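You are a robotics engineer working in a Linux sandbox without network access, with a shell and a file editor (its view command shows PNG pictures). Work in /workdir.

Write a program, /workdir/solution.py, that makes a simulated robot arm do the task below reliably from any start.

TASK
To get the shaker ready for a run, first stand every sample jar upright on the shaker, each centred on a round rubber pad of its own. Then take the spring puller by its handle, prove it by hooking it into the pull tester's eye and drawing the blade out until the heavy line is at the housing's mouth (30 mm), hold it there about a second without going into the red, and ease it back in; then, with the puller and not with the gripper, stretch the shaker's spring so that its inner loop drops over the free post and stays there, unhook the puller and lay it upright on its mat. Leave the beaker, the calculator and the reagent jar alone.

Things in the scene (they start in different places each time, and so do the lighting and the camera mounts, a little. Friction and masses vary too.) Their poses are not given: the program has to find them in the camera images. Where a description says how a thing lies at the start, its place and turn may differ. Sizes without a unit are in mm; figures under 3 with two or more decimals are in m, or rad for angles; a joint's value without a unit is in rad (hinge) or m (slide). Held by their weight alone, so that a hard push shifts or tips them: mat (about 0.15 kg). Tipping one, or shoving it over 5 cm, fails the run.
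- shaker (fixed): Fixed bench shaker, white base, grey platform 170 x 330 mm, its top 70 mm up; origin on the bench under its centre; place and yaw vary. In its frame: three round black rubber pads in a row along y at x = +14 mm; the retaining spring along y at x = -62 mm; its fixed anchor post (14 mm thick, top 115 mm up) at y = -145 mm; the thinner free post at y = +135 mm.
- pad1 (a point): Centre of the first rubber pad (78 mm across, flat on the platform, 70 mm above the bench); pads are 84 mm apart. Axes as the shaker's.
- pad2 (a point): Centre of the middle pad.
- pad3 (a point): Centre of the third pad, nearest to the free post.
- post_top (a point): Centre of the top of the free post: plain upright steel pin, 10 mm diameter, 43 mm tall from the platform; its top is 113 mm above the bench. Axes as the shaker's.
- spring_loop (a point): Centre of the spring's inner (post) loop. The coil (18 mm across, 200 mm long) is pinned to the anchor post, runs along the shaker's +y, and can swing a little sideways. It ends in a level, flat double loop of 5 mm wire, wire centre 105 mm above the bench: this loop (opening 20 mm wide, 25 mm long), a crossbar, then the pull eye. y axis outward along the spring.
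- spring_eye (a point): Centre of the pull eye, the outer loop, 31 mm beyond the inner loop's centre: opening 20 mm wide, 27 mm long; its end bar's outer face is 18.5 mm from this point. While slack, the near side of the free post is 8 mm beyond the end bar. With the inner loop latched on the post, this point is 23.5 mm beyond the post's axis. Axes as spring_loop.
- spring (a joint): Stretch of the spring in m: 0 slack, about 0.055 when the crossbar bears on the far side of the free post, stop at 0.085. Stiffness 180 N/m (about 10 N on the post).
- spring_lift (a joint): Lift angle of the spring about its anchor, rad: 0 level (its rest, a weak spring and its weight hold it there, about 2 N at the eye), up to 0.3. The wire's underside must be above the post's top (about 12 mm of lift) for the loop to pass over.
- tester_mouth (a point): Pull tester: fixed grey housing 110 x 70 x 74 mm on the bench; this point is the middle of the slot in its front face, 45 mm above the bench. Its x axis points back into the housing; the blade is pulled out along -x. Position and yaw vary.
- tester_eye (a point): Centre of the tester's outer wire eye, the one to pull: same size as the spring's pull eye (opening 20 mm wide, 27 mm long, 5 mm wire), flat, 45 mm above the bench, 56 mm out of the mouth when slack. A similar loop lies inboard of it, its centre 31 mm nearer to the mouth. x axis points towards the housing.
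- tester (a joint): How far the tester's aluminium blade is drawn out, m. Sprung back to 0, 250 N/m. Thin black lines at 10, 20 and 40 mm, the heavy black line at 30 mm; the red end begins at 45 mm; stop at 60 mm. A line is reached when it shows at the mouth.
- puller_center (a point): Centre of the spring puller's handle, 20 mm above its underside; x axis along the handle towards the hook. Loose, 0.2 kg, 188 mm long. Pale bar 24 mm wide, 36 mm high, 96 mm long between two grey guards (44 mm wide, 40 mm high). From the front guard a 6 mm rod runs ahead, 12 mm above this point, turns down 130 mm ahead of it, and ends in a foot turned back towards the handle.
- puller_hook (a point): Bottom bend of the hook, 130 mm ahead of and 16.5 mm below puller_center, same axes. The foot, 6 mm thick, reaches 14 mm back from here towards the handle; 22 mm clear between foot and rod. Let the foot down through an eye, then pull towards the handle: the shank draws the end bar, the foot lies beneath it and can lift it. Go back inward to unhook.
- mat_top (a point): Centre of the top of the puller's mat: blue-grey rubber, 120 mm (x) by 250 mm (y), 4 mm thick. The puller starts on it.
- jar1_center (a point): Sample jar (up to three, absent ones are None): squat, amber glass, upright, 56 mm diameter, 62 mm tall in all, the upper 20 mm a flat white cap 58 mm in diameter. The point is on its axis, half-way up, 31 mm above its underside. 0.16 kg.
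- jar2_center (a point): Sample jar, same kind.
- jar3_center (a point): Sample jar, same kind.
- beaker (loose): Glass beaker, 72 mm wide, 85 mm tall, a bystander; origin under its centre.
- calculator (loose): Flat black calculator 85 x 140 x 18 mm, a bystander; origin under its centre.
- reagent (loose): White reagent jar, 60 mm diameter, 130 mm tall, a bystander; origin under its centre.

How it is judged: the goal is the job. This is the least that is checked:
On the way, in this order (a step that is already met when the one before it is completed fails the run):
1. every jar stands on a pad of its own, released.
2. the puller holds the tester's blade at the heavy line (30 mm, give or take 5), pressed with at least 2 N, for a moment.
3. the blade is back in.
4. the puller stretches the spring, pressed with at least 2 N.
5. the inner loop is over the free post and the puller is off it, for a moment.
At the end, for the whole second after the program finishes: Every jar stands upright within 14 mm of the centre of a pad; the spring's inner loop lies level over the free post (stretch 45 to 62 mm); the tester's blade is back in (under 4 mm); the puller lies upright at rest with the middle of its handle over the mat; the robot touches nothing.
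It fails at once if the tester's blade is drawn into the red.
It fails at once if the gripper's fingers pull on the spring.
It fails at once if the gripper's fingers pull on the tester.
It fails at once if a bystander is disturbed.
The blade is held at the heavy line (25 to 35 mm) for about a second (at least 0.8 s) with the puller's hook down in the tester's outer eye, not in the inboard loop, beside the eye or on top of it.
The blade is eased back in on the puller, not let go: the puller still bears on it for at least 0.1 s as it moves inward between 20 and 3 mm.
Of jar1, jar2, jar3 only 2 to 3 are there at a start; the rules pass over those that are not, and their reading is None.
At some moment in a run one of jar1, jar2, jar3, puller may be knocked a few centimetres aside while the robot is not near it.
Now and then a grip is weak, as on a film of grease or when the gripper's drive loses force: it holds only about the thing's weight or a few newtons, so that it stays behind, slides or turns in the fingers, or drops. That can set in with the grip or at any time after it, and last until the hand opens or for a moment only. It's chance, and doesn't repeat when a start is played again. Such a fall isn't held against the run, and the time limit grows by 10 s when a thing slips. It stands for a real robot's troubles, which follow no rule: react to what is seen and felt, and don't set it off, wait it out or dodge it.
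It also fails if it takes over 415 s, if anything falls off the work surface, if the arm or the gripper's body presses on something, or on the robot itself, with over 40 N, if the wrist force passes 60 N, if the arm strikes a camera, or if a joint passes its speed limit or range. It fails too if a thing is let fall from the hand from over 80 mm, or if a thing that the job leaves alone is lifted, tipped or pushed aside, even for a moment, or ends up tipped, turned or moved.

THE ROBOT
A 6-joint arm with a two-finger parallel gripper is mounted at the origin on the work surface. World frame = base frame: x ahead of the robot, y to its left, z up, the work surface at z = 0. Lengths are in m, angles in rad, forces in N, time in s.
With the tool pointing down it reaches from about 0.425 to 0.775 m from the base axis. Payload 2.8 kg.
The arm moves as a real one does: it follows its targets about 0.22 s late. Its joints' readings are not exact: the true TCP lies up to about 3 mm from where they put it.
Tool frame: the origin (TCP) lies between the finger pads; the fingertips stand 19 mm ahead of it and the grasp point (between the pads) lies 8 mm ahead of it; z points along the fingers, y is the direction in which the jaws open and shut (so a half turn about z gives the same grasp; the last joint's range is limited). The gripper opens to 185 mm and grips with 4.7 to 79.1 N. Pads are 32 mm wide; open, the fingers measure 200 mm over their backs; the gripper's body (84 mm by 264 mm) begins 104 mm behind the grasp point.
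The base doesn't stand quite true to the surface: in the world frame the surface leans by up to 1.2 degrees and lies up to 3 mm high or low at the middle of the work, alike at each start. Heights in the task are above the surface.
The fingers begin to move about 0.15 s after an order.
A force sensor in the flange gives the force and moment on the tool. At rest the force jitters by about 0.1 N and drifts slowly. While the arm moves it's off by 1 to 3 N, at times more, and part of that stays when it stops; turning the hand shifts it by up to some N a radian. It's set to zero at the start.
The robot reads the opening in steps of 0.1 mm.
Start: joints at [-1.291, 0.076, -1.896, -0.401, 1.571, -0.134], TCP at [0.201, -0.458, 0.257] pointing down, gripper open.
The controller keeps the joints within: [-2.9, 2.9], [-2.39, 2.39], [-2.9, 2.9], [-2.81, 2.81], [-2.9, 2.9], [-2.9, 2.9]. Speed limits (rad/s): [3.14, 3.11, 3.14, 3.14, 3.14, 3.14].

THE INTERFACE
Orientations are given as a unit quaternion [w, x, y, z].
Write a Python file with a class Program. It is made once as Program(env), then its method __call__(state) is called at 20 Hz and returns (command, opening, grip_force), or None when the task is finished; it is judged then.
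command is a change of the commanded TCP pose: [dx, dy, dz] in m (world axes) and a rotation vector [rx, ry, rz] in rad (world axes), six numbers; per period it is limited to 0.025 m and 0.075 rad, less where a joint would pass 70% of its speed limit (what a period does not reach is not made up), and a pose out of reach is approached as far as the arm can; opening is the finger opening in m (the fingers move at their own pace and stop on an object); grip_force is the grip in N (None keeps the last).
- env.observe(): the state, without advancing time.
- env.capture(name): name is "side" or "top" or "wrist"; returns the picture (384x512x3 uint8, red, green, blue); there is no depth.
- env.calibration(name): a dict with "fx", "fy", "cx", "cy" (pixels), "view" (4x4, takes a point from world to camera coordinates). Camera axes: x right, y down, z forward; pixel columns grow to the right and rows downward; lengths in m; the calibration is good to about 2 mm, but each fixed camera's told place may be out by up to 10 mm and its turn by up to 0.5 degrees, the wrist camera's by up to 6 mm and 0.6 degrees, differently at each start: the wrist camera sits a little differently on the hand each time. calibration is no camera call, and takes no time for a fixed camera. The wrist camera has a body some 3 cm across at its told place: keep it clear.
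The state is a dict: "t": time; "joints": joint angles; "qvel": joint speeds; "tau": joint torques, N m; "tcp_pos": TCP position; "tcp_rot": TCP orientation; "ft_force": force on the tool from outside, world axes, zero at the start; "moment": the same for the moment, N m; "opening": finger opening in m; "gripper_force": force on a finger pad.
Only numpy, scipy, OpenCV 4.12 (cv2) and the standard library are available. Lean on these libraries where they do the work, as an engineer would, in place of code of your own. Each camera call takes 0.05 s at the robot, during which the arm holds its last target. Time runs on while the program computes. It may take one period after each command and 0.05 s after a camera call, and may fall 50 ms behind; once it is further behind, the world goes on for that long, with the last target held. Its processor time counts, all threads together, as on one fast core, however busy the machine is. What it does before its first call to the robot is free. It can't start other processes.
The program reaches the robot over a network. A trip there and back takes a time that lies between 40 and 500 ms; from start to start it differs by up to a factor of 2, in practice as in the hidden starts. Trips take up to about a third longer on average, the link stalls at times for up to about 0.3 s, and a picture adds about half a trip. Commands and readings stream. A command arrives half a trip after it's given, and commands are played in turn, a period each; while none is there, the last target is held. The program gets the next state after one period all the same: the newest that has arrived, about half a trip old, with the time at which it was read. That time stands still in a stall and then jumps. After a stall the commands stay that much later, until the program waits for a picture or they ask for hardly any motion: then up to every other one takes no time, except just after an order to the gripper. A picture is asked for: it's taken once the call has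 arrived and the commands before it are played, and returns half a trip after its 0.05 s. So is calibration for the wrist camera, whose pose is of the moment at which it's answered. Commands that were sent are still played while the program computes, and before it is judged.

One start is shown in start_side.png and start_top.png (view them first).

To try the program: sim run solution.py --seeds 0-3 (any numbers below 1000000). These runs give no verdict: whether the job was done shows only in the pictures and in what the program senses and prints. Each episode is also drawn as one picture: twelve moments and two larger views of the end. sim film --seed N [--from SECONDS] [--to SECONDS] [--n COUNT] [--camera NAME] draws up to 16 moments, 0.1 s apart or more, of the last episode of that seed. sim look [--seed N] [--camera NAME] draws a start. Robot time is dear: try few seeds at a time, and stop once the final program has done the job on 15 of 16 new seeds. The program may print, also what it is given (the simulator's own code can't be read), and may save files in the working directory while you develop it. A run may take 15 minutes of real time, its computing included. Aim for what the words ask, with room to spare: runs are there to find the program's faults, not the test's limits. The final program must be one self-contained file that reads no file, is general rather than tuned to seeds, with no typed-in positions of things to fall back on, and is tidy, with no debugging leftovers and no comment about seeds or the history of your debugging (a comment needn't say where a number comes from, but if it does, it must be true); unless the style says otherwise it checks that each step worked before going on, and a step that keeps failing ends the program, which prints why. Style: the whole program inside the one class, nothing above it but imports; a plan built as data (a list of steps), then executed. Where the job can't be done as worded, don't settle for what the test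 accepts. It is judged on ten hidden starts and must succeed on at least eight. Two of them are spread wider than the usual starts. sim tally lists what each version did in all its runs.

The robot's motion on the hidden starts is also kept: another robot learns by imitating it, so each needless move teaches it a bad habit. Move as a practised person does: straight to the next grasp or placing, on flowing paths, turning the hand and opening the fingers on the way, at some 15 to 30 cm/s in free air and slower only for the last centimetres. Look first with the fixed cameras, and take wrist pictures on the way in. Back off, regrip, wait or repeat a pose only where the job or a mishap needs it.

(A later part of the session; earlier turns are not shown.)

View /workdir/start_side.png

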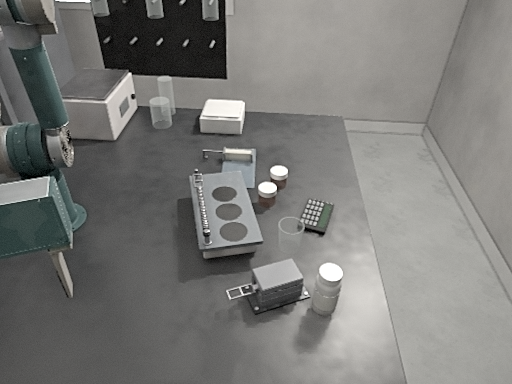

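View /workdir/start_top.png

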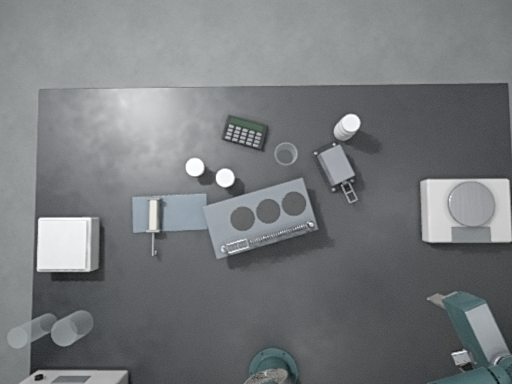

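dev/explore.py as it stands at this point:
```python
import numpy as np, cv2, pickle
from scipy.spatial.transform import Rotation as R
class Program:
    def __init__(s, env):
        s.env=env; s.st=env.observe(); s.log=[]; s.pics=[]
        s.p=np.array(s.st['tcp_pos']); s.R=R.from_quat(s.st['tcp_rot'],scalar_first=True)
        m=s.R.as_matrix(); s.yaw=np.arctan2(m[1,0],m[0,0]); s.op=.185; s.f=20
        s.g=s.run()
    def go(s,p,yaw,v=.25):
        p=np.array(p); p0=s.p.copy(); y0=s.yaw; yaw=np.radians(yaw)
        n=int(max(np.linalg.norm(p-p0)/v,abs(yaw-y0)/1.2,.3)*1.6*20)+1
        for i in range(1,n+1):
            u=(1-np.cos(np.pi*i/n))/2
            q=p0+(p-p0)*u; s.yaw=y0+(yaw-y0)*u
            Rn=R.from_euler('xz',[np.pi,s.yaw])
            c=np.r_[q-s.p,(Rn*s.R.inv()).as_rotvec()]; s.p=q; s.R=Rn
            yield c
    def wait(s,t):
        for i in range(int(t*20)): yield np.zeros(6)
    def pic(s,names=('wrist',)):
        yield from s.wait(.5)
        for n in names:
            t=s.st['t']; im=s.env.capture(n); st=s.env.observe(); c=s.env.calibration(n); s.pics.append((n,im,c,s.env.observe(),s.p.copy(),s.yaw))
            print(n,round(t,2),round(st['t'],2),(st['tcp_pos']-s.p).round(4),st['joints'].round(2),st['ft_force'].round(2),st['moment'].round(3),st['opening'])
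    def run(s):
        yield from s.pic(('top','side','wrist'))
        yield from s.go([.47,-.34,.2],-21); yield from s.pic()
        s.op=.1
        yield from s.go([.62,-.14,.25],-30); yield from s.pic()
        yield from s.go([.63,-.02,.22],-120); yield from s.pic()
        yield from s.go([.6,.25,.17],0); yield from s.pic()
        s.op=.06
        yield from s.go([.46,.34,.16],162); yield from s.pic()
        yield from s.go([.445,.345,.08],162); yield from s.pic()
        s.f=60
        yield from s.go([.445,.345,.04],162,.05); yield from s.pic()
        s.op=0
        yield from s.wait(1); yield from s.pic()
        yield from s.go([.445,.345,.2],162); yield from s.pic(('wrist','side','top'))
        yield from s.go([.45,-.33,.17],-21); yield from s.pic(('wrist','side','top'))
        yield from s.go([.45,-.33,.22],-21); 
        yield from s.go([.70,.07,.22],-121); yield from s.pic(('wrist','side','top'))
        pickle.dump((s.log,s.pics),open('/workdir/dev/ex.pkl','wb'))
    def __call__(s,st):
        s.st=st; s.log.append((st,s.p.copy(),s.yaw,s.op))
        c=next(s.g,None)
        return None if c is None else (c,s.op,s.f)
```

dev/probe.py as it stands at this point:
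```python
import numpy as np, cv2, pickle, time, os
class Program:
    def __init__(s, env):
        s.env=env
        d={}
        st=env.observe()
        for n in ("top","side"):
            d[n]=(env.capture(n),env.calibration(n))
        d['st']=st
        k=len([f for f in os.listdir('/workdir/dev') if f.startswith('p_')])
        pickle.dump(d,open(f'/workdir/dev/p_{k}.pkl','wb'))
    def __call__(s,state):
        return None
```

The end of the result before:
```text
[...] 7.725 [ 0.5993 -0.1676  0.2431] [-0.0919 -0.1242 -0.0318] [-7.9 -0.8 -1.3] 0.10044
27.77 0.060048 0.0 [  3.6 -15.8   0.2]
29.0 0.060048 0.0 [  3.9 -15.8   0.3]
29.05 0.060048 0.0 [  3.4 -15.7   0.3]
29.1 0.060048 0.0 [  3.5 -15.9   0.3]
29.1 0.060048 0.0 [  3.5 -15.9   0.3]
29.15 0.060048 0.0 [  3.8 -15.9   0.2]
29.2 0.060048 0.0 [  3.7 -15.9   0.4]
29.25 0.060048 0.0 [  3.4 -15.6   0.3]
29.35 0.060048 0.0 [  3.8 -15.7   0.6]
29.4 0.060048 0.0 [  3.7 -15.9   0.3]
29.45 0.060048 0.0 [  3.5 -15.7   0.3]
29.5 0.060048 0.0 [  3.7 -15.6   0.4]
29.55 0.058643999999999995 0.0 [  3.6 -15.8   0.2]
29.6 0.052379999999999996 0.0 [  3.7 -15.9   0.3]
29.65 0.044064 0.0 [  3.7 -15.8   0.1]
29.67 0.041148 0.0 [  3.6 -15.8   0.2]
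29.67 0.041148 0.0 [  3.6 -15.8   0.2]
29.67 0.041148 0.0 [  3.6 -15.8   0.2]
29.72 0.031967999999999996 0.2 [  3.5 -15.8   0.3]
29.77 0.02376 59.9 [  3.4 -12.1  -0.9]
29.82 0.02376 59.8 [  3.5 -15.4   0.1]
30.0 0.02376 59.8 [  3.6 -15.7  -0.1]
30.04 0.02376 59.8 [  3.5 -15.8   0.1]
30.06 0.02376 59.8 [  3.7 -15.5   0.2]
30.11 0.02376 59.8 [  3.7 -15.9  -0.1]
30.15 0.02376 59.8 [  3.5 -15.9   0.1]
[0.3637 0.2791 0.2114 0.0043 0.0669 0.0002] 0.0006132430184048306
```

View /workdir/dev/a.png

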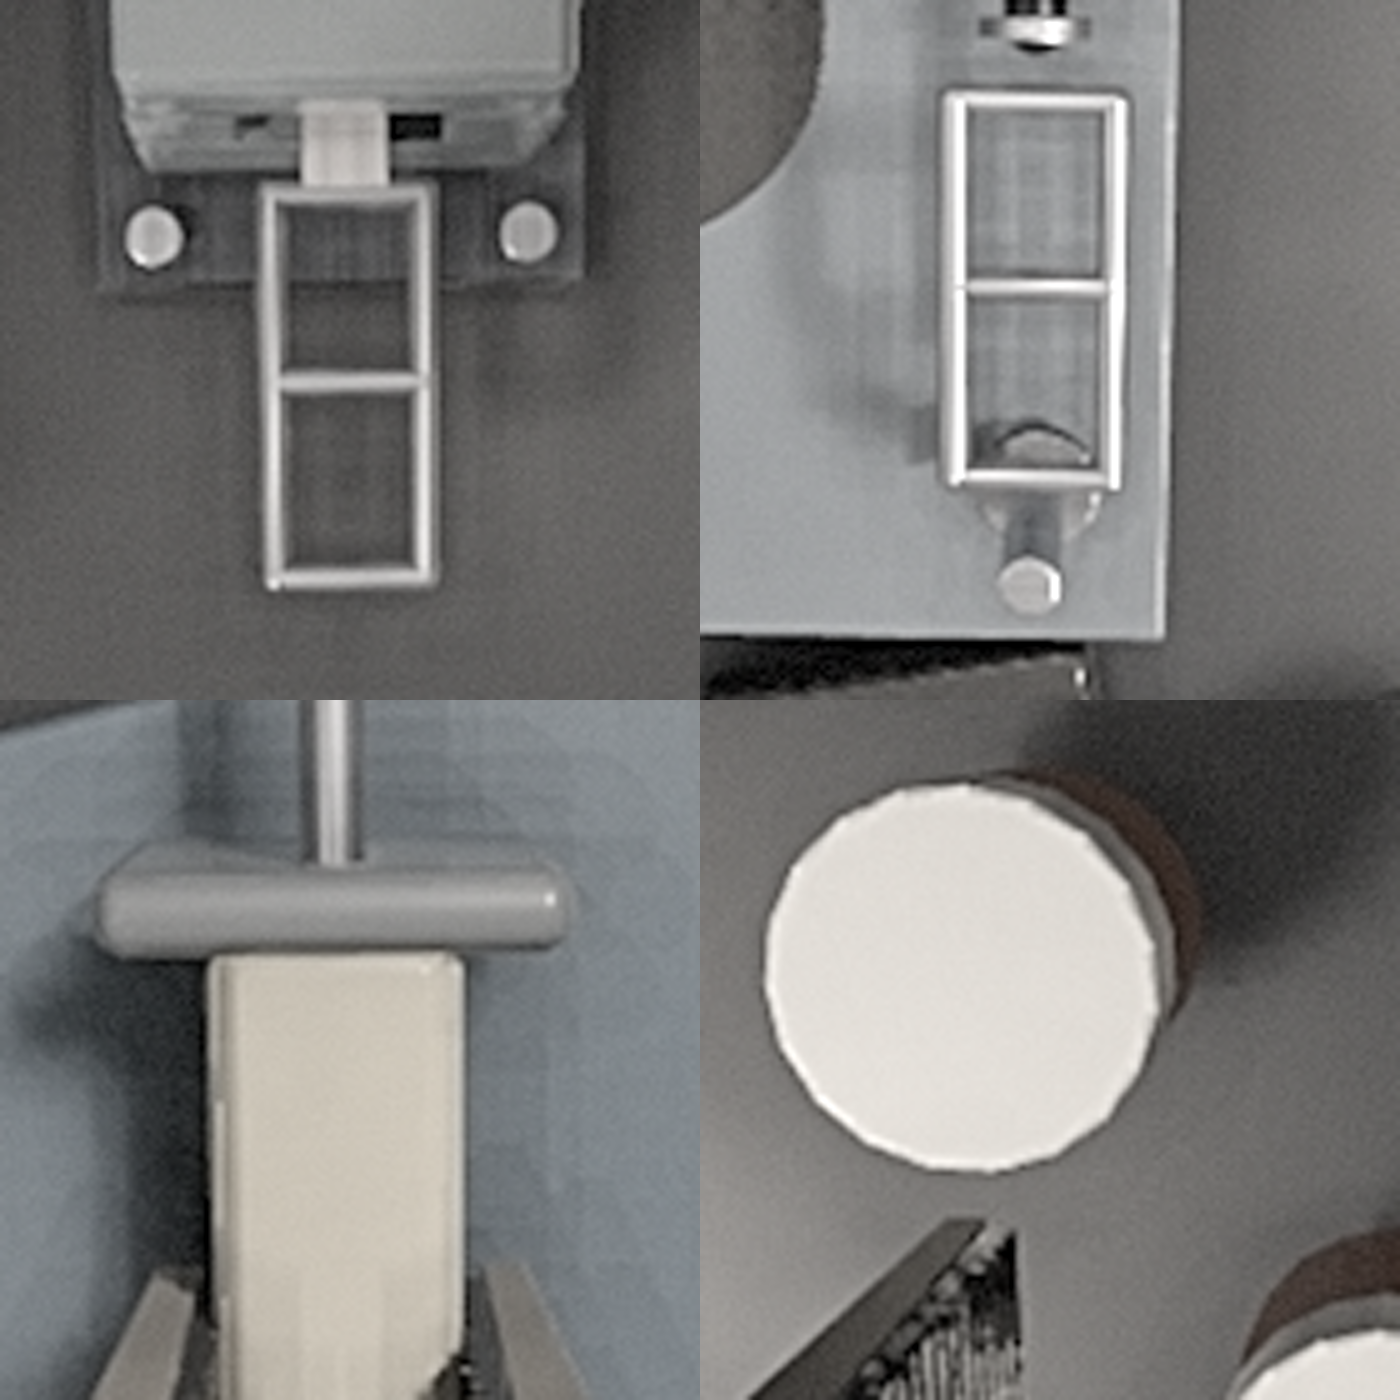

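```bash
cd /workdir; cat > dev/m.py <<'E'
import pickle,cv2,numpy as np
L,P=pickle.load(open('dev/ex.pkl','rb'))
def bp(i,u,v,z):
  c=P[i][2];V=np.linalg.inv(c['view']);d=V[:3,:3]@[(u-c['cx'])/c['fx'],(v-c['cy'])/c['fy'],1];return V[:3,3]+d*(z-V[2,3])/d[2]
for z in (.07,.075,.08):
  C=[bp(4,*p,z) for p in [(19,64),(394,70)]]; print(z,np.linalg.norm(C[0]-C[1]))
  ax=(C[0]-C[1])/np.linalg.norm(C[0]-C[1]);m=(C[0]+C[1])/2
  print([((bp(4,*p,z)-m)@ax).round(4) for p in [(151,146),(243,147),(334.5,148)]])
def z(i,x,y,w,h,k): return cv2.resize(P[i][1][y:y+h,x:x+w],None,fx=k,fy=k,interpolation=cv2.INTER_CUBIC)
cv2.imwrite('dev/a.png',np.hstack([z(15,150,250,160,120,5),z(11,0,170,320,200,3)[:600,:800]])[:,:,::-1])
E
python3 dev/m.py
```

View /workdir/dev/a.png

```text
0.07 0.3275861487574767
[np.float64(0.0518), np.float64(-0.032), np.float64(-0.1154)]
0.075 0.3231900480615558
[np.float64(0.0512), np.float64(-0.0315), np.float64(-0.1139)]
0.08 0.3187939473656348
[np.float64(0.0505), np.float64(-0.0311), np.float64(-0.1123)]
```

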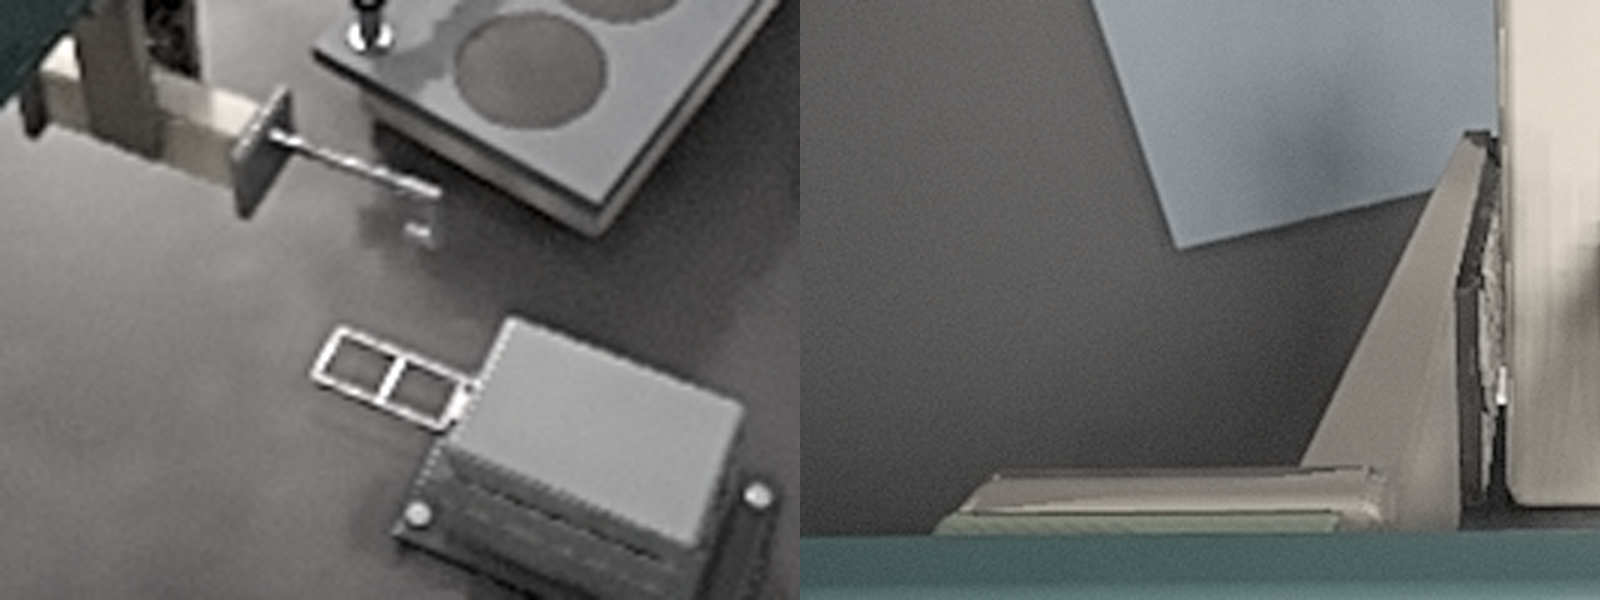

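```bash
cd /workdir; cat > solution.py <<'E'
import cv2
import numpy as np
from scipy.ndimage import maximum_filter
from scipy.spatial.transform import Rotation


class Program:
    """Loads the shaker, proves the spring puller on the tester and latches the spring.

    Seeing: each thing is a set of edges. Its pose, the cameras' mounting errors and the lean
    of the bench are estimated together, by an iterated Kalman filter fed with every picture.
    Moving: straight legs, smoothed into one flowing path.
    Places are in the bench frame (z = 0 on the surface). The hand frame is the tool frame
    turned over, so that z is up and x points to the wrist camera; its yaw is the "heading".
    """

    class Mishap(Exception):
        """A step did not work; it may be tried again."""

    DT = 0.05
    TRIES = 4
    FAST, BRISK, SLOW, CREEP = 0.28, 0.15, 0.06, 0.025    # m/s
    TURN_RATE = 1.2                                       # rad/s
    WRIST_RANGE = 2.85                                    # last joint, with a margin
    SHOULDER_OFFSET = 0.067                               # of the hand from the arm's plane
    MIN_RADIUS = 0.43

    PLATFORM = 0.070
    PADS = ((0.014, -0.116), (0.014, -0.032), (0.014, 0.052))
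    ANCHOR, POST = (-0.062, -0.145), (-0.062, 0.135)
    SPRING_EYE, SPRING_Z = 0.1035, 0.105                  # slack pull eye, shaker frame
    TESTER_Z = 0.045
    MAT = 0.004
    JAR_HEIGHT, JAR_RADIUS = 0.062, 0.029
    HOOK = (0.130, 0.0, 0.0035)                           # from under the handle's middle
    HOOK_FREE, HOOK_BEARING = 0.006, -0.0105              # shank, inward of an eye's centre

    JAR_GRASP, PULLER_GRASP = 0.043, 0.029                # TCP above the thing's underside
    JAR_OPENING, PULLER_OPENING = 0.078, 0.052
    JAR_FORCE, PULLER_FORCE = 15.0, 50.0
    OVER_ALL = 0.150                                      # clears everything on the bench

    def __init__(self, env):
        self.env = env
        self.models = self.build_models()
        self.index, self.mean, self.cov = {}, np.zeros(0), np.zeros((0, 0))
        self.level = {}                 # height of what each thing stands on
        self.jars = []
        self.holding = None
        self.grip_force = self.JAR_FORCE
        for camera, shift, turn in (("top", 0.006, 0.005), ("side", 0.006, 0.005),
                                    ("wrist", 0.003, 0.005)):
            self.declare(camera, np.zeros(6), [shift] * 3 + [turn] * 3)
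        self.declare("bench", np.zeros(3), [0.002, 0.012, 0.012])
        self.arm_sigma = np.array([0.0012] * 3 + [0.0015] * 3)
        self.declare("arm", np.zeros(6), self.arm_sigma)

        self.state = env.observe()
        self.opening = self.state["opening"]
        hand = self.read_hand()
        self.target = np.r_[hand[:3, 3], self.yaw_of(hand), 0.0, 0.0]
        self.target_rotation = hand[:3, :3]
        self.home, self.last_look = self.target.copy(), self.target.copy()
        self.sag = np.zeros(3)          # TCP reading less its target, at rest
        self.calibration = {name: env.calibration(name) for name in ("top", "side", "wrist")}
        self.mount = np.linalg.inv(self.calibration["wrist"]["view"] @ hand)
        self.commands = self.execute()

    def __call__(self, state):
        self.state = state
        command = next(self.commands, None)
        return None if command is None else (command, self.opening, self.grip_force)

    # ------------------------------------------------------------------ plan

    def build_plan(self):
        return [("load the jars", self.load_jars),
                ("take the puller", self.take_puller),
                ("prove the puller", self.prove_puller),
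                ("latch the spring", self.latch_spring),
                ("lay the puller down", self.lay_puller),
                ("check the result", self.check_result)]

    def execute(self):
        self.survey()
        for name, step in self.build_plan():
            for _ in range(self.TRIES):
                try:
                    yield from step()
                    break
                except self.Mishap as mishap:
                    self.say(f"{name}: {mishap}")
            else:
                self.say(f"stopped: could not {name}")
                return
        self.say("done")

    def say(self, text):
        print(f"{self.state['t']:6.1f} s  {text}")

    # ------------------------------------------------------------------ geometry

    @staticmethod
    def frame(position=(0, 0, 0), rotvec=(0, 0, 0)):
        matrix = np.eye(4)
        matrix[:3, :3] = cv2.Rodrigues(np.array(rotvec, float))[0]
        matrix[:3, 3] = position
        return matrix

    @staticmethod
    def apply(matrix, points):
        return np.asarray(points, float) @ matrix[:3, :3].T + matrix[:3, 3]

    @staticmethod
    def yaw_of(matrix):
        return np.arctan2(matrix[1, 0], matrix[0, 0])

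    @staticmethod
    def wrap(angle):
        return (angle + np.pi) % (2 * np.pi) - np.pi

    @staticmethod
    def corners(xs, ys, zs):
        return np.array([(x, y, z) for x in xs for y in ys for z in zs])

    @staticmethod
    def ring(x, y, z, radius, count):
        angle = np.linspace(0, 2 * np.pi, count, endpoint=False)
        return np.c_[x + radius * np.cos(angle), y + radius * np.sin(angle), np.full(count, z)]

    def read_hand(self):
        turn = Rotation.from_quat(self.state["tcp_rot"], scalar_first=True)
        return self.frame(self.state["tcp_pos"], turn.as_rotvec()) @ np.diag([1, -1, -1, 1])

    def bench(self, x):
        height, roll, pitch = x[self.index["bench"]]
        return self.frame((0.6, 0, height), (roll, pitch, 0)) @ self.frame((-0.6, 0, 0))

    def true_hand(self, hand, x):
        error = x[self.index["arm"]]
        true = self.frame(rotvec=error[3:]) @ hand
        true[:3, 3] = hand[:3, 3] + error[:3]
        return true

    def pose(self, key, x=None):
        """Frame of a thing: on the bench, or for "held" in the hand."""
        x = self.mean if x is None else x
        value = x[self.index[key]]
        if key == "held":
            ahead, up, pitch, aside, yaw = value
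            return (self.frame((ahead, aside, up + self.PULLER_GRASP), (0, pitch, yaw))
                    @ self.frame((0, 0, -self.PULLER_GRASP)))
        if key == "spring":
            aside, stretch, _ = value
            length = self.SPRING_EYE - self.ANCHOR[1] + stretch
            eye = (self.ANCHOR[0] + aside, self.SPRING_EYE + stretch, 0)
            return self.pose("shaker", x) @ self.frame(eye, (0, 0, -np.pi / 2 - aside / length))
        return self.frame((value[0], value[1], self.level.get(key, 0.0)), (0, 0, value[2]))

    def spot(self, key, point=(0, 0, 0)):
        return self.apply(self.pose(key), point)

    def pad(self, number):
        return self.spot("shaker", (*self.PADS[number], self.PLATFORM))

    # ------------------------------------------------------------------ edge models

    def build_models(self):
        """name: (edge points, tangents with the brighter side on their left, colour weights)."""
        def line(a, b, z, step):
            a, b = np.array([*a, z]), np.array([*b, z])
            count = max(2, round(np.linalg.norm(b - a) / step))
            points = a + np.outer((np.arange(count) + 0.5) / count, b - a)
            return np.c_[points, np.tile((b - a) / np.linalg.norm(b - a), (count, 1))]

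        def box(x0, x1, y0, y1, z, step_x, step_y):
            return np.r_[line((x0, y0), (x1, y0), z, step_x), line((x1, y0), (x1, y1), z, step_y),
                         line((x1, y1), (x0, y1), z, step_x), line((x0, y1), (x0, y0), z, step_y)]

        def disc(x, y, z, radius, count, sense):
            points = self.ring(x, y, z, radius, count)
            return np.c_[points, np.cross((0, 0, sense), points - (x, y, z)) / radius]

        def wire(a, b, z, step, radius=0.002):
            a, b = np.array(a), np.array(b)
            left = np.array([a[1] - b[1], b[0] - a[0]]) * radius / np.linalg.norm(b - a)
            return np.r_[line(a - left, b - left, z, step), line(b + left, a + left, z, step)]

        def loops(z):
            sides = [wire((-0.014, y), (0.044, y), z, 0.005) for y in (-0.0125, 0.0125)]
            bars = [wire((x, -0.010), (x, 0.010), z, 0.0033) for x in (-0.016, 0.016, 0.046)]
            return np.vstack(sides + bars)

        grey = np.full(3, 1 / 3)
        blue, cream = grey + (-1, 0, 1), grey + (0.7, 0, -0.7)
        platform = box(-0.085, 0.085, -0.165, 0.165, self.PLATFORM, 0.017, 0.017)
        pads = [disc(x, y, self.PLATFORM, 0.039, 20, -1) for x, y in self.PADS]
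        housing = box(0.056, 0.166, -0.035, 0.035, 0.074, 0.008, 0.008)
        handle = box(-0.048, 0.048, -0.012, 0.012, 0.037, 0.006, 0.004)
        rod = wire((0.060, 0), (0.130, 0), 0.033, 0.009)
        edges = {"shaker": (np.vstack([platform] + pads), blue),
                 "spring": (loops(self.SPRING_Z), grey),
                 "eye": (loops(self.TESTER_Z), grey),
                 "tester": (np.r_[housing, loops(self.TESTER_Z)[::2]], grey),
                 "mat": (box(-0.060, 0.060, -0.125, 0.125, self.MAT, 0.012, 0.012), blue),
                 "handle": (handle, cream),
                 "puller": (np.r_[handle, rod], cream),
                 "jar": (disc(0, 0, self.JAR_HEIGHT, self.JAR_RADIUS, 40, 1), grey)}
        return {name: (e[:, :3], e[:, 3:], colour) for name, (e, colour) in edges.items()}

    # ------------------------------------------------------------------ estimate

    def declare(self, key, value, sigma):
        """Starts the estimate of a quantity afresh."""
        if key not in self.index:
            self.index[key] = np.arange(len(self.mean), len(self.mean) + len(value))
            self.mean = np.r_[self.mean, value]
            self.cov = np.pad(self.cov, (0, len(value)))
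        i = self.index[key]
        self.mean[i] = value
        self.cov[i, :] = self.cov[:, i] = 0
        self.cov[i, i] = np.square(sigma)

    def loosen(self, key, sigma):
        i = self.index[key]
        self.cov[i, i] += np.square(sigma)

    def jacobian(self, function, x, columns):
        base, step = function(x), 1e-6
        result = np.zeros((len(base), len(x)))
        for column in columns:
            nudged = x.copy()
            nudged[column] += step
            result[:, column] = (function(nudged) - base) / step
        return result

    def derive(self, key, function, sigma):
        """Sets a quantity to a function of the others, keeping the correlations."""
        self.declare(key, function(self.mean), sigma)
        i = self.index[key]
        step = np.eye(len(self.mean))
        step[i] = self.jacobian(function, self.mean, range(len(self.mean)))
        self.cov = step @ self.cov @ step.T
        self.loosen(key, sigma)

    # ------------------------------------------------------------------ pictures

    def shoot(self, camera):
        image = self.env.capture(camera)
        self.state = self.env.observe()
        return {"camera": camera, "image": image.astype(np.float32), "hand": self.read_hand(),
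                "clear": np.ones(image.shape[:2], np.uint8), "gradients": {}}

    def look(self):
        """Takes a wrist picture with the arm at rest and blanks out the gripper in it."""
        yield from self.wait(0.35)
        shot = self.shoot("wrist")
        self.sag = np.clip(shot["hand"][:3, 3] - self.target[:3], -0.001, 0.001)
        # The joints' reading error is alike at nearby poses only.
        change = (self.target - self.last_look)[:4] * (1, 1, 1, 0.1)
        kept, i = np.exp(-np.sum(change ** 2) / 0.3), self.index["arm"]
        self.last_look = self.target.copy()
        self.mean[i] *= kept
        self.cov[i, :] *= kept
        self.cov[:, i] *= kept
        self.loosen("arm", self.arm_sigma * np.sqrt(1 - kept ** 2) + 1e-4)
        half = self.state["opening"] / 2
        for side in (-1, 1):
            tip = self.corners((-0.018, 0.018), (side * half, side * (half + 0.010)), (-0.021,))
            root = self.corners((-0.020, 0.022), (side * half, side * (half + 0.022)), (0.096,))
            self.blank(shot, "hand", np.r_[tip, root])
        self.blank(shot, "hand", self.corners((0.0, 0.026), (-0.132, 0.132), (0.092, 0.150)))
        return shot

    def to_camera(self, shot, key, x):
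        """Matrix from a thing's frame (or "hand", or "bench") to the camera's."""
        camera = shot["camera"]
        error = x[self.index[camera]]
        view = self.frame(error[:3], error[3:])
        if key in ("hand", "held"):
            view = view @ np.linalg.inv(self.mount)
            return view if key == "hand" else view @ self.pose(key, x)
        if camera == "wrist":
            view = view @ np.linalg.inv(self.true_hand(shot["hand"], x) @ self.mount)
        else:
            view = view @ self.calibration[camera]["view"]
        view = view @ self.bench(x)
        return view if key == "bench" else view @ self.pose(key, x)

    def project(self, shot, key, points, x=None):
        lens = self.calibration[shot["camera"]]
        p = self.apply(self.to_camera(shot, key, self.mean if x is None else x), points)
        return p[:, :2] / p[:, 2:] * (lens["fx"], lens["fy"]) + (lens["cx"], lens["cy"])

    def blank(self, shot, key, points):
        """Marks the outline of a solid as hiding what lies behind it."""
        pixels = np.clip(self.project(shot, key, points), -5000, 5000)
        cv2.fillConvexPoly(shot["clear"], cv2.convexHull(pixels.round().astype(np.int32)), 0)

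    def blank_jar(self, shot, key):
        radius = self.JAR_RADIUS + 0.002
        self.blank(shot, key, np.vstack([self.ring(0, 0, z, radius, 16)
                                         for z in (0, self.JAR_HEIGHT)]))

    def blank_held_puller(self, shot):
        for xs, half, zs in (((-0.058, 0.058), 0.014, (0, 0.040)),
                             ((0.046, 0.058), 0.024, (0, 0.040)),
                             ((0.050, 0.134), 0.004, (0.028, 0.036))):
            self.blank(shot, "held", self.corners(xs, (-half, half), zs))

    @staticmethod
    def gradient(grey, blur):
        grey = cv2.GaussianBlur(grey, (0, 0), blur)
        return np.dstack([cv2.Sobel(grey, cv2.CV_32F, 1, 0), cv2.Sobel(grey, cv2.CV_32F, 0, 1)]) / 8

    @staticmethod
    def saturate(gradient, knee):
        return gradient / np.sqrt(np.sum(gradient ** 2, axis=2, keepdims=True) + knee ** 2)

    @staticmethod
    def sample(image, pixels):
        return cv2.remap(image, pixels.astype(np.float32), None, cv2.INTER_LINEAR)

    def gradients(self, shot, model):
        """The picture's gradient in a model's colour: as it is, and smoothed and saturated."""
        colour = self.models[model][2]
        if tuple(colour) not in shot["gradients"]:
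            grey = shot["image"] @ colour.astype(np.float32)
            blur = 1.2 if shot["camera"] == "wrist" else 0.8
            shot["gradients"][tuple(colour)] = (self.gradient(grey, 0.7),
                                                self.saturate(self.gradient(grey, blur), 3.0))
        return shot["gradients"][tuple(colour)]

    def outline(self, shot, key, model, x):
        """A model's edge pixels, and their normals towards the brighter side."""
        points, tangents, _ = self.models[model]
        both = self.project(shot, key, np.r_[points, points + 0.001 * tangents], x)
        pixels, along = both[:len(points)], both[len(points):] - both[:len(points)]
        return pixels, along[:, ::-1] * (1, -1) / np.linalg.norm(along, axis=1, keepdims=True)

    def search(self, shot, key, model, reach, turn, x=None):
        """Tries a grid of shifts and turns of a thing. Gives the best score (to 1) and estimate."""
        x = self.mean if x is None else x
        i, points = self.index[key], self.models[model][0]
        field = self.gradients(shot, model)[1] * shot["clear"][..., None]
        slope = self.jacobian(lambda y: self.project(shot, key, points, y).ravel(), x, i[:3])
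        slope = slope[:, i[:3]].reshape(-1, 2, 3)
        pace = 1.5 if shot["camera"] == "wrist" else 1.0
        steps = pace / np.maximum(np.linalg.norm(slope, axis=1).mean(axis=0), 1.0)
        first, second, turns = (np.arange(-(span // step), span // step + 1) * step
                                for span, step in zip((reach, reach, turn), steps))
        shifts = np.stack(np.meshgrid(first, second), axis=-1).reshape(-1, 2)
        moves = np.einsum("sk,pck->spc", shifts, slope[:, :, :2]).astype(np.float32)
        best = (-np.inf, x)
        for angle in turns:
            trial = x.copy()
            trial[i[2]] += angle
            pixels, normals = self.outline(shot, key, model, trial)
            seen = self.sample(field, pixels.astype(np.float32) + moves)
            match = seen[..., 0] * np.float32(normals[:, 0]) + seen[..., 1] * np.float32(normals[:, 1])
            scores = np.mean(match * match * match, axis=1)
            if scores.max() > best[0]:
                trial[i[:2]] += shifts[scores.argmax()]
                best = (scores.max(), trial)
        return best

    def find_edges(self, shot, key, model, x, span):
        """Looks up to span pixels across each model edge for the picture's own edge."""
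        pixels, normals = self.outline(shot, key, model, x)
        offsets = np.arange(-span, span + 0.25, 0.5)
        lines = pixels[:, None] + offsets[None, :, None] * normals[:, None]
        profile = np.einsum("pkc,pc->pk", self.sample(self.gradients(shot, model)[0], lines), normals)
        peak = np.argmax(profile * (1 - 0.4 * (offsets / span) ** 2), axis=1)
        inner = np.clip(peak, 1, len(offsets) - 2)
        before, top, after = (profile[np.arange(len(peak)), inner + k] for k in (-1, 0, 1))
        fine = np.clip((after - before) / np.maximum(2 * (2 * top - before - after), 1e-3), -1, 1)
        visible = self.sample(shot["clear"], pixels[None])[0] > 0
        found = visible & (peak == inner) & (top > 2.5)
        return pixels + (offsets[inner] + 0.5 * fine)[:, None] * normals, normals, found, visible

    def fit(self, shot, key, model, x):
        """Kalman update from a model's edges, starting at x. Kept only if most edges agree."""
        points = self.models[model][0]
        keys = [shot["camera"], key] + ["shaker"] * (key == "spring")
        if key != "held":
            keys += ["bench"] + ["arm"] * (shot["camera"] == "wrist")
        columns = np.concatenate([self.index[k] for k in keys])
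        for span in (5, 3, 2) if shot["camera"] == "wrist" else (2.5, 2, 1.5):
            edges, normals, found, visible = self.find_edges(shot, key, model, x, span)
            if found.sum() < 10:
                return False

            def misses(y):
                return np.sum((self.project(shot, key, points, y) - edges) * normals, axis=1)[found]

            slope, miss = self.jacobian(misses, x, columns), misses(x)
            # Neighbouring points share their errors, so a picture counts as a few readings.
            noise = 0.02 * len(points) * (1 + (miss / (0.4 * span)) ** 2)
            spread = slope @ self.cov @ slope.T + np.diag(noise)
            gain = np.linalg.solve(spread, slope @ self.cov).T
            x = self.mean + gain @ (slope @ (x - self.mean) - miss)
        agreeing = np.sum(np.abs(misses(x)) < 1.2)
        if agreeing < max(0.55 * visible.sum(), 0.15 * len(points)):
            return False
        self.mean, self.cov = x, self.cov - gain @ slope @ self.cov
        self.cov = (self.cov + self.cov.T) / 2
        return True

    def locate(self, shot, key, model, reach, turn=0.0):
        """Finds a thing near where it is thought to be, and updates the estimate."""
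        return self.fit(shot, key, model, self.search(shot, key, model, reach, turn)[1])

    def relocate(self, shot, key, model, reach, turn=0.0):
        """Finds a thing that may have moved by up to reach and turn."""
        kept = self.cov.copy()
        self.loosen(key, np.pad([reach, reach, turn], (0, len(self.index[key]) - 3)))
        if self.locate(shot, key, model, reach, turn):
            return True
        self.cov = kept
        return False

    def sweep(self, shot, model, level, yaws, count):
        """Matches a model all over the work area. Gives the best (x, y, yaw), best first."""
        cell, rim = 0.004, 50
        points, tangents, colour = self.models[model]
        xs, ys = np.arange(0.22, 0.95, cell), np.arange(-0.62, 0.62, cell)
        grid = self.corners(xs, ys, (level + np.median(points[:, 2]),))
        pixels = self.project(shot, "bench", grid).reshape(len(xs), len(ys), 2)
        plan = self.sample(shot["image"] @ colour.astype(np.float32), pixels)
        field = self.saturate(self.gradient(plan, 0.8), 3.0)
        angles = np.arange(24) * np.pi / 12
        maps = [np.pad((field @ np.float32([np.sin(a), np.cos(a)])) ** 3, rim) for a in angles]
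        facing = np.arctan2(tangents[:, 1], tangents[:, 0]) + np.pi / 2
        peaks = []
        for yaw in yaws:
            cells = np.rint(self.apply(self.frame(rotvec=(0, 0, yaw)), points) / cell).astype(int) + rim
            score = np.zeros(plan.shape, np.float32)
            for (i, j, _), k in zip(cells, np.rint((facing + yaw) * 12 / np.pi).astype(int) % 24):
                score += maps[k][i:i + len(xs), j:j + len(ys)]
            good = (score == cv2.dilate(score, np.ones((11, 11)))) & (score > 0.15 * len(points))
            peaks += [(score[i, j], xs[i], ys[j], yaw) for i, j in np.argwhere(good)]
        return [peak[1:] for peak in sorted(peaks, reverse=True)[:count]]

    def discover(self, top, side, key, model, level=0.0):
        """Finds a thing anywhere on the bench with the two fixed cameras."""
        self.level[key] = level
        best = (0.0, None)
        for guess in self.sweep(top, model, level, np.radians(np.arange(0, 360, 6)), 8):
            self.declare(key, guess, [0.03, 0.03, 0.3])
            score, x = self.search(top, key, model, 0.010, 0.10)
            score += 0.5 * self.search(side, key, model, 0.025, 0.0, x)[0]
            if score > best[0]:
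                best = (score, x)
        if best[1] is None:
            return False
        self.mean = best[1]
        if not self.locate(top, key, model, 0.004):
            return False
        self.locate(side, key, model, 0.025)
        return True

    def discover_jars(self, top, side):
        """Lists the upright jars: round white caps that both fixed cameras see in one place."""
        self.jars = []
        for guess in self.sweep(top, "jar", 0.0, [0.0], 6):
            key = f"jar {len(self.jars) + 1}"
            self.declare(key, guess, [0.03, 0.03, 0.001])
            on_shaker = self.shaker_distance(np.array([guess]))[0] == 0
            self.level[key] = self.PLATFORM if on_shaker else 0.0
            score, x = self.search(top, key, "jar", 0.025, 0.0)
            second = self.search(side, key, "jar", 0.012, 0.0, x)[0]
            if score > 0.75 and second > 0.4 and self.fit(top, key, "jar", x):
                self.jars.append(key)

    def survey(self):
        top, side = self.shoot("top"), self.shoot("side")
        for key, level in (("shaker", 0.0), ("tester", 0.0), ("mat", 0.0), ("puller", self.MAT)):
            if not self.discover(top, side, key, key, level):
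                raise self.Mishap(f"the {key} is not to be seen")
        self.declare("spring", np.zeros(3), [0.004, 0.0005, 1e-4])
        self.discover_jars(top, side)

    def shaker_distance(self, points):
        local = self.apply(np.linalg.inv(self.pose("shaker")), points)[:, :2]
        return np.linalg.norm(np.maximum(np.abs(local) - (0.085, 0.165), 0), axis=1)
E
cat > dev/off.py <<'E'
import sys,time,pickle,cv2,numpy as np
sys.path.insert(0,'/workdir')
from solution import Program
np.set_printoptions(precision=4,suppress=True,linewidth=160)
L,PX=pickle.load(open('/workdir/dev/ex.pkl','rb'))
class Env:
    def __init__(s,d): s.d=d; s.st=d['st']
    def observe(s): return s.st
    def calibration(s,n): return s.d[n][1] if n in s.d else PX[2][2]
    def capture(s,n): return s.d[n][0]
def draw(p,shot,items,k=2):
    im=cv2.resize(shot['image'].astype('u1'),None,fx=k,fy=k,interpolation=cv2.INTER_CUBIC)
    m=cv2.resize(shot['clear'],None,fx=k,fy=k)==0; im[m,0]=im[m,0]//2+100
    for key,model in items:
        for u in p.project(shot,key,p.models[model][0]): cv2.circle(im,tuple(((u+.5)*k-.5).round().astype(int).tolist()),1,(255,0,0),-1)
    return im
if __name__=='__main__':
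  out=[]
  for k in range(12):
    d=pickle.load(open(f'/workdir/dev/p_{k}.pkl','rb')); p=Program(Env(d))
    os_=p.search; log=[]
    def s(shot,key,*a):
        r=os_(shot,key,*a); log.append((key,round(float(r[0]),2))); return r
    p.search=s
    t=time.process_time()
    try: p.survey()
    except Exception as e: print('ERR',repr(e))
    print(k,round(time.process_time()-t,2),len(p.jars),p.mean[p.index['bench']],[v for n,v in log if 'jar' in n])
    print('   ',[(n,[v for m,v in log if m==n][-2:]) for n in ('shaker','tester','mat','puller')],p.mean[p.index['puller']])
    out.append(draw(p,p.shoot('top'),[(n,n) for n in ('shaker','tester','mat','puller') if n in p.index]+[(j,'jar') for j in p.jars])[180:600,160:900])
  cv2.imwrite('/workdir/dev/a.png',np.vstack([np.hstack(out[i:i+3]) for i in range(0,12,3)])[:,:,::-1])
E
OMP_NUM_THREADS=1 python3 dev/off.py
```

View /workdir/dev/a.png

```text
0 1.08 3 [-0.0006  0.0169  0.0025] [0.99, 0.97, 0.99, 0.97, 0.99, 0.98, 0.89, 0.11, 0.64, 0.21, 0.45, 0.2]
    [('shaker', [0.94, 0.7]), ('tester', [0.65, 0.63]), ('mat', [0.87, 0.78]), ('puller', [0.82, 0.71])] [0.4461 0.3448 2.8243]
1 1.06 3 [-0.0009  0.0168  0.0007] [0.99, 0.96, 0.99, 0.96, 0.99, 0.95, 0.91, 0.08, 0.49, 0.01, 0.45, 0.23]
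    [('shaker', [0.93, 0.84]), ('tester', [0.62, 0.61]), ('mat', [0.86, 0.7]), ('puller', [0.83, 0.69])] [0.4106 0.3573 3.1064]
2 1.03 3 [-0.0003  0.0067  0.001 ] [0.99, 0.98, 0.99, 0.98, 0.99, 0.97, 0.88, 0.04, 0.53, 0.29, 0.4, 0.29]
    [('shaker', [0.96, 0.94]), ('tester', [0.68, 0.65]), ('mat', [0.89, 0.68]), ('puller', [0.8, 0.68])] [0.5161 0.438  3.4595]
3 1.04 2 [-0.0009  0.0177  0.0035] [0.98, 0.92, 0.98, 0.94, 0.87, 0.04, 0.65, 0.23, 0.45, 0.04, 0.46, 0.06]
    [('shaker', [0.95, 0.86]), ('tester', [0.66, 0.67]), ('mat', [0.93, 0.8]), ('puller', [0.8, 0.69])] [0.4195 0.3204 3.0403]
4 1.01 3 [-0.0001  0.0135 -0.0044] [0.99, 0.97, 0.99, 0.96, 0.98, 0.98, 0.86, 0.13, 0.48, 0.22, 0.4, 0.09]
    [('shaker', [0.95, 0.67]), ('tester', [0.66, 0.64]), ('mat', [0.9, 0.64]), ('puller', [0.82, 0.72])] [0.4339 0.3959 3.1689]
5 0.99 3 [-0.0007  0.0143 -0.005 ] [0.99, 0.97, 0.99, 0.98, 0.99, 0.96, 0.92, 0.14, 0.63, 0.21, 0.43, 0.33]
    [('shaker', [0.96, 0.64]), ('tester', [0.62, 0.56]), ('mat', [0.77, 0.54]), ('puller', [0.81, 0.68])] [0.3974 0.378  3.3269]
6 0.98 2 [ 0.0001  0.0097 -0.001 ] [0.99, 0.94, 0.98, 0.94, 0.93, 0.04, 0.37, 0.36, 0.36, 0.5, 0.43, 0.18]
    [('shaker', [0.93, 0.9]), ('tester', [0.67, 0.7]), ('mat', [0.88, 0.7]), ('puller', [0.82, 0.67])] [0.5066 0.4479 3.4042]
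7 0.99 3 [-0.0002  0.0139  0.002 ] [0.99, 0.93, 0.99, 0.96, 0.99, 0.93, 0.94, 0.15, 0.47, 0.18, 0.46, 0.04]
    [('shaker', [0.97, 0.95]), ('tester', [0.69, 0.78]), ('mat', [0.92, 0.84]), ('puller', [0.83, 0.66])] [0.4083 0.3455 3.1481]
8 1.02 3 [-0.0001  0.0158  0.0014] [0.99, 0.92, 0.99, 0.92, 0.98, 0.84, 0.92, 0.28, 0.52, 0.06, 0.53, 0.04]
    [('shaker', [0.96, 0.9]), ('tester', [0.71, 0.71]), ('mat', [0.89, 0.82]), ('puller', [0.81, 0.7])] [0.3993 0.3101 3.0335]
9 1.03 3 [-0.0008  0.0155 -0.0007] [0.99, 0.98, 0.98, 0.97, 0.98, 0.96, 0.9, 0.16, 0.69, 0.16, 0.47, 0.12]
    [('shaker', [0.96, 0.67]), ('tester', [0.61, 0.67]), ('mat', [0.85, 0.66]), ('puller', [0.8, 0.69])] [0.4626 0.4119 3.2671]
10 1.01 3 [-0.0003  0.0177  0.0017] [0.99, 0.96, 0.99, 0.98, 0.98, 0.97, 0.91, 0.05, 0.42, 0.14, 0.3, 0.08]
    [('shaker', [0.94, 0.61]), ('tester', [0.63, 0.64]), ('mat', [0.91, 0.67]), ('puller', [0.79, 0.68])] [0.5014 0.4578 3.4139]
11 1.02 3 [-0.0001  0.0172  0.0007] [0.99, 0.94, 0.99, 0.88, 0.98, 0.93, 0.91, 0.09, 0.61, 0.17, 0.39, 0.06]
    [('shaker', [0.91, 0.71]), ('tester', [0.67, 0.68]), ('mat', [0.91, 0.76]), ('puller', [0.8, 0.69])] [0.4395 0.3909 3.3394]
```

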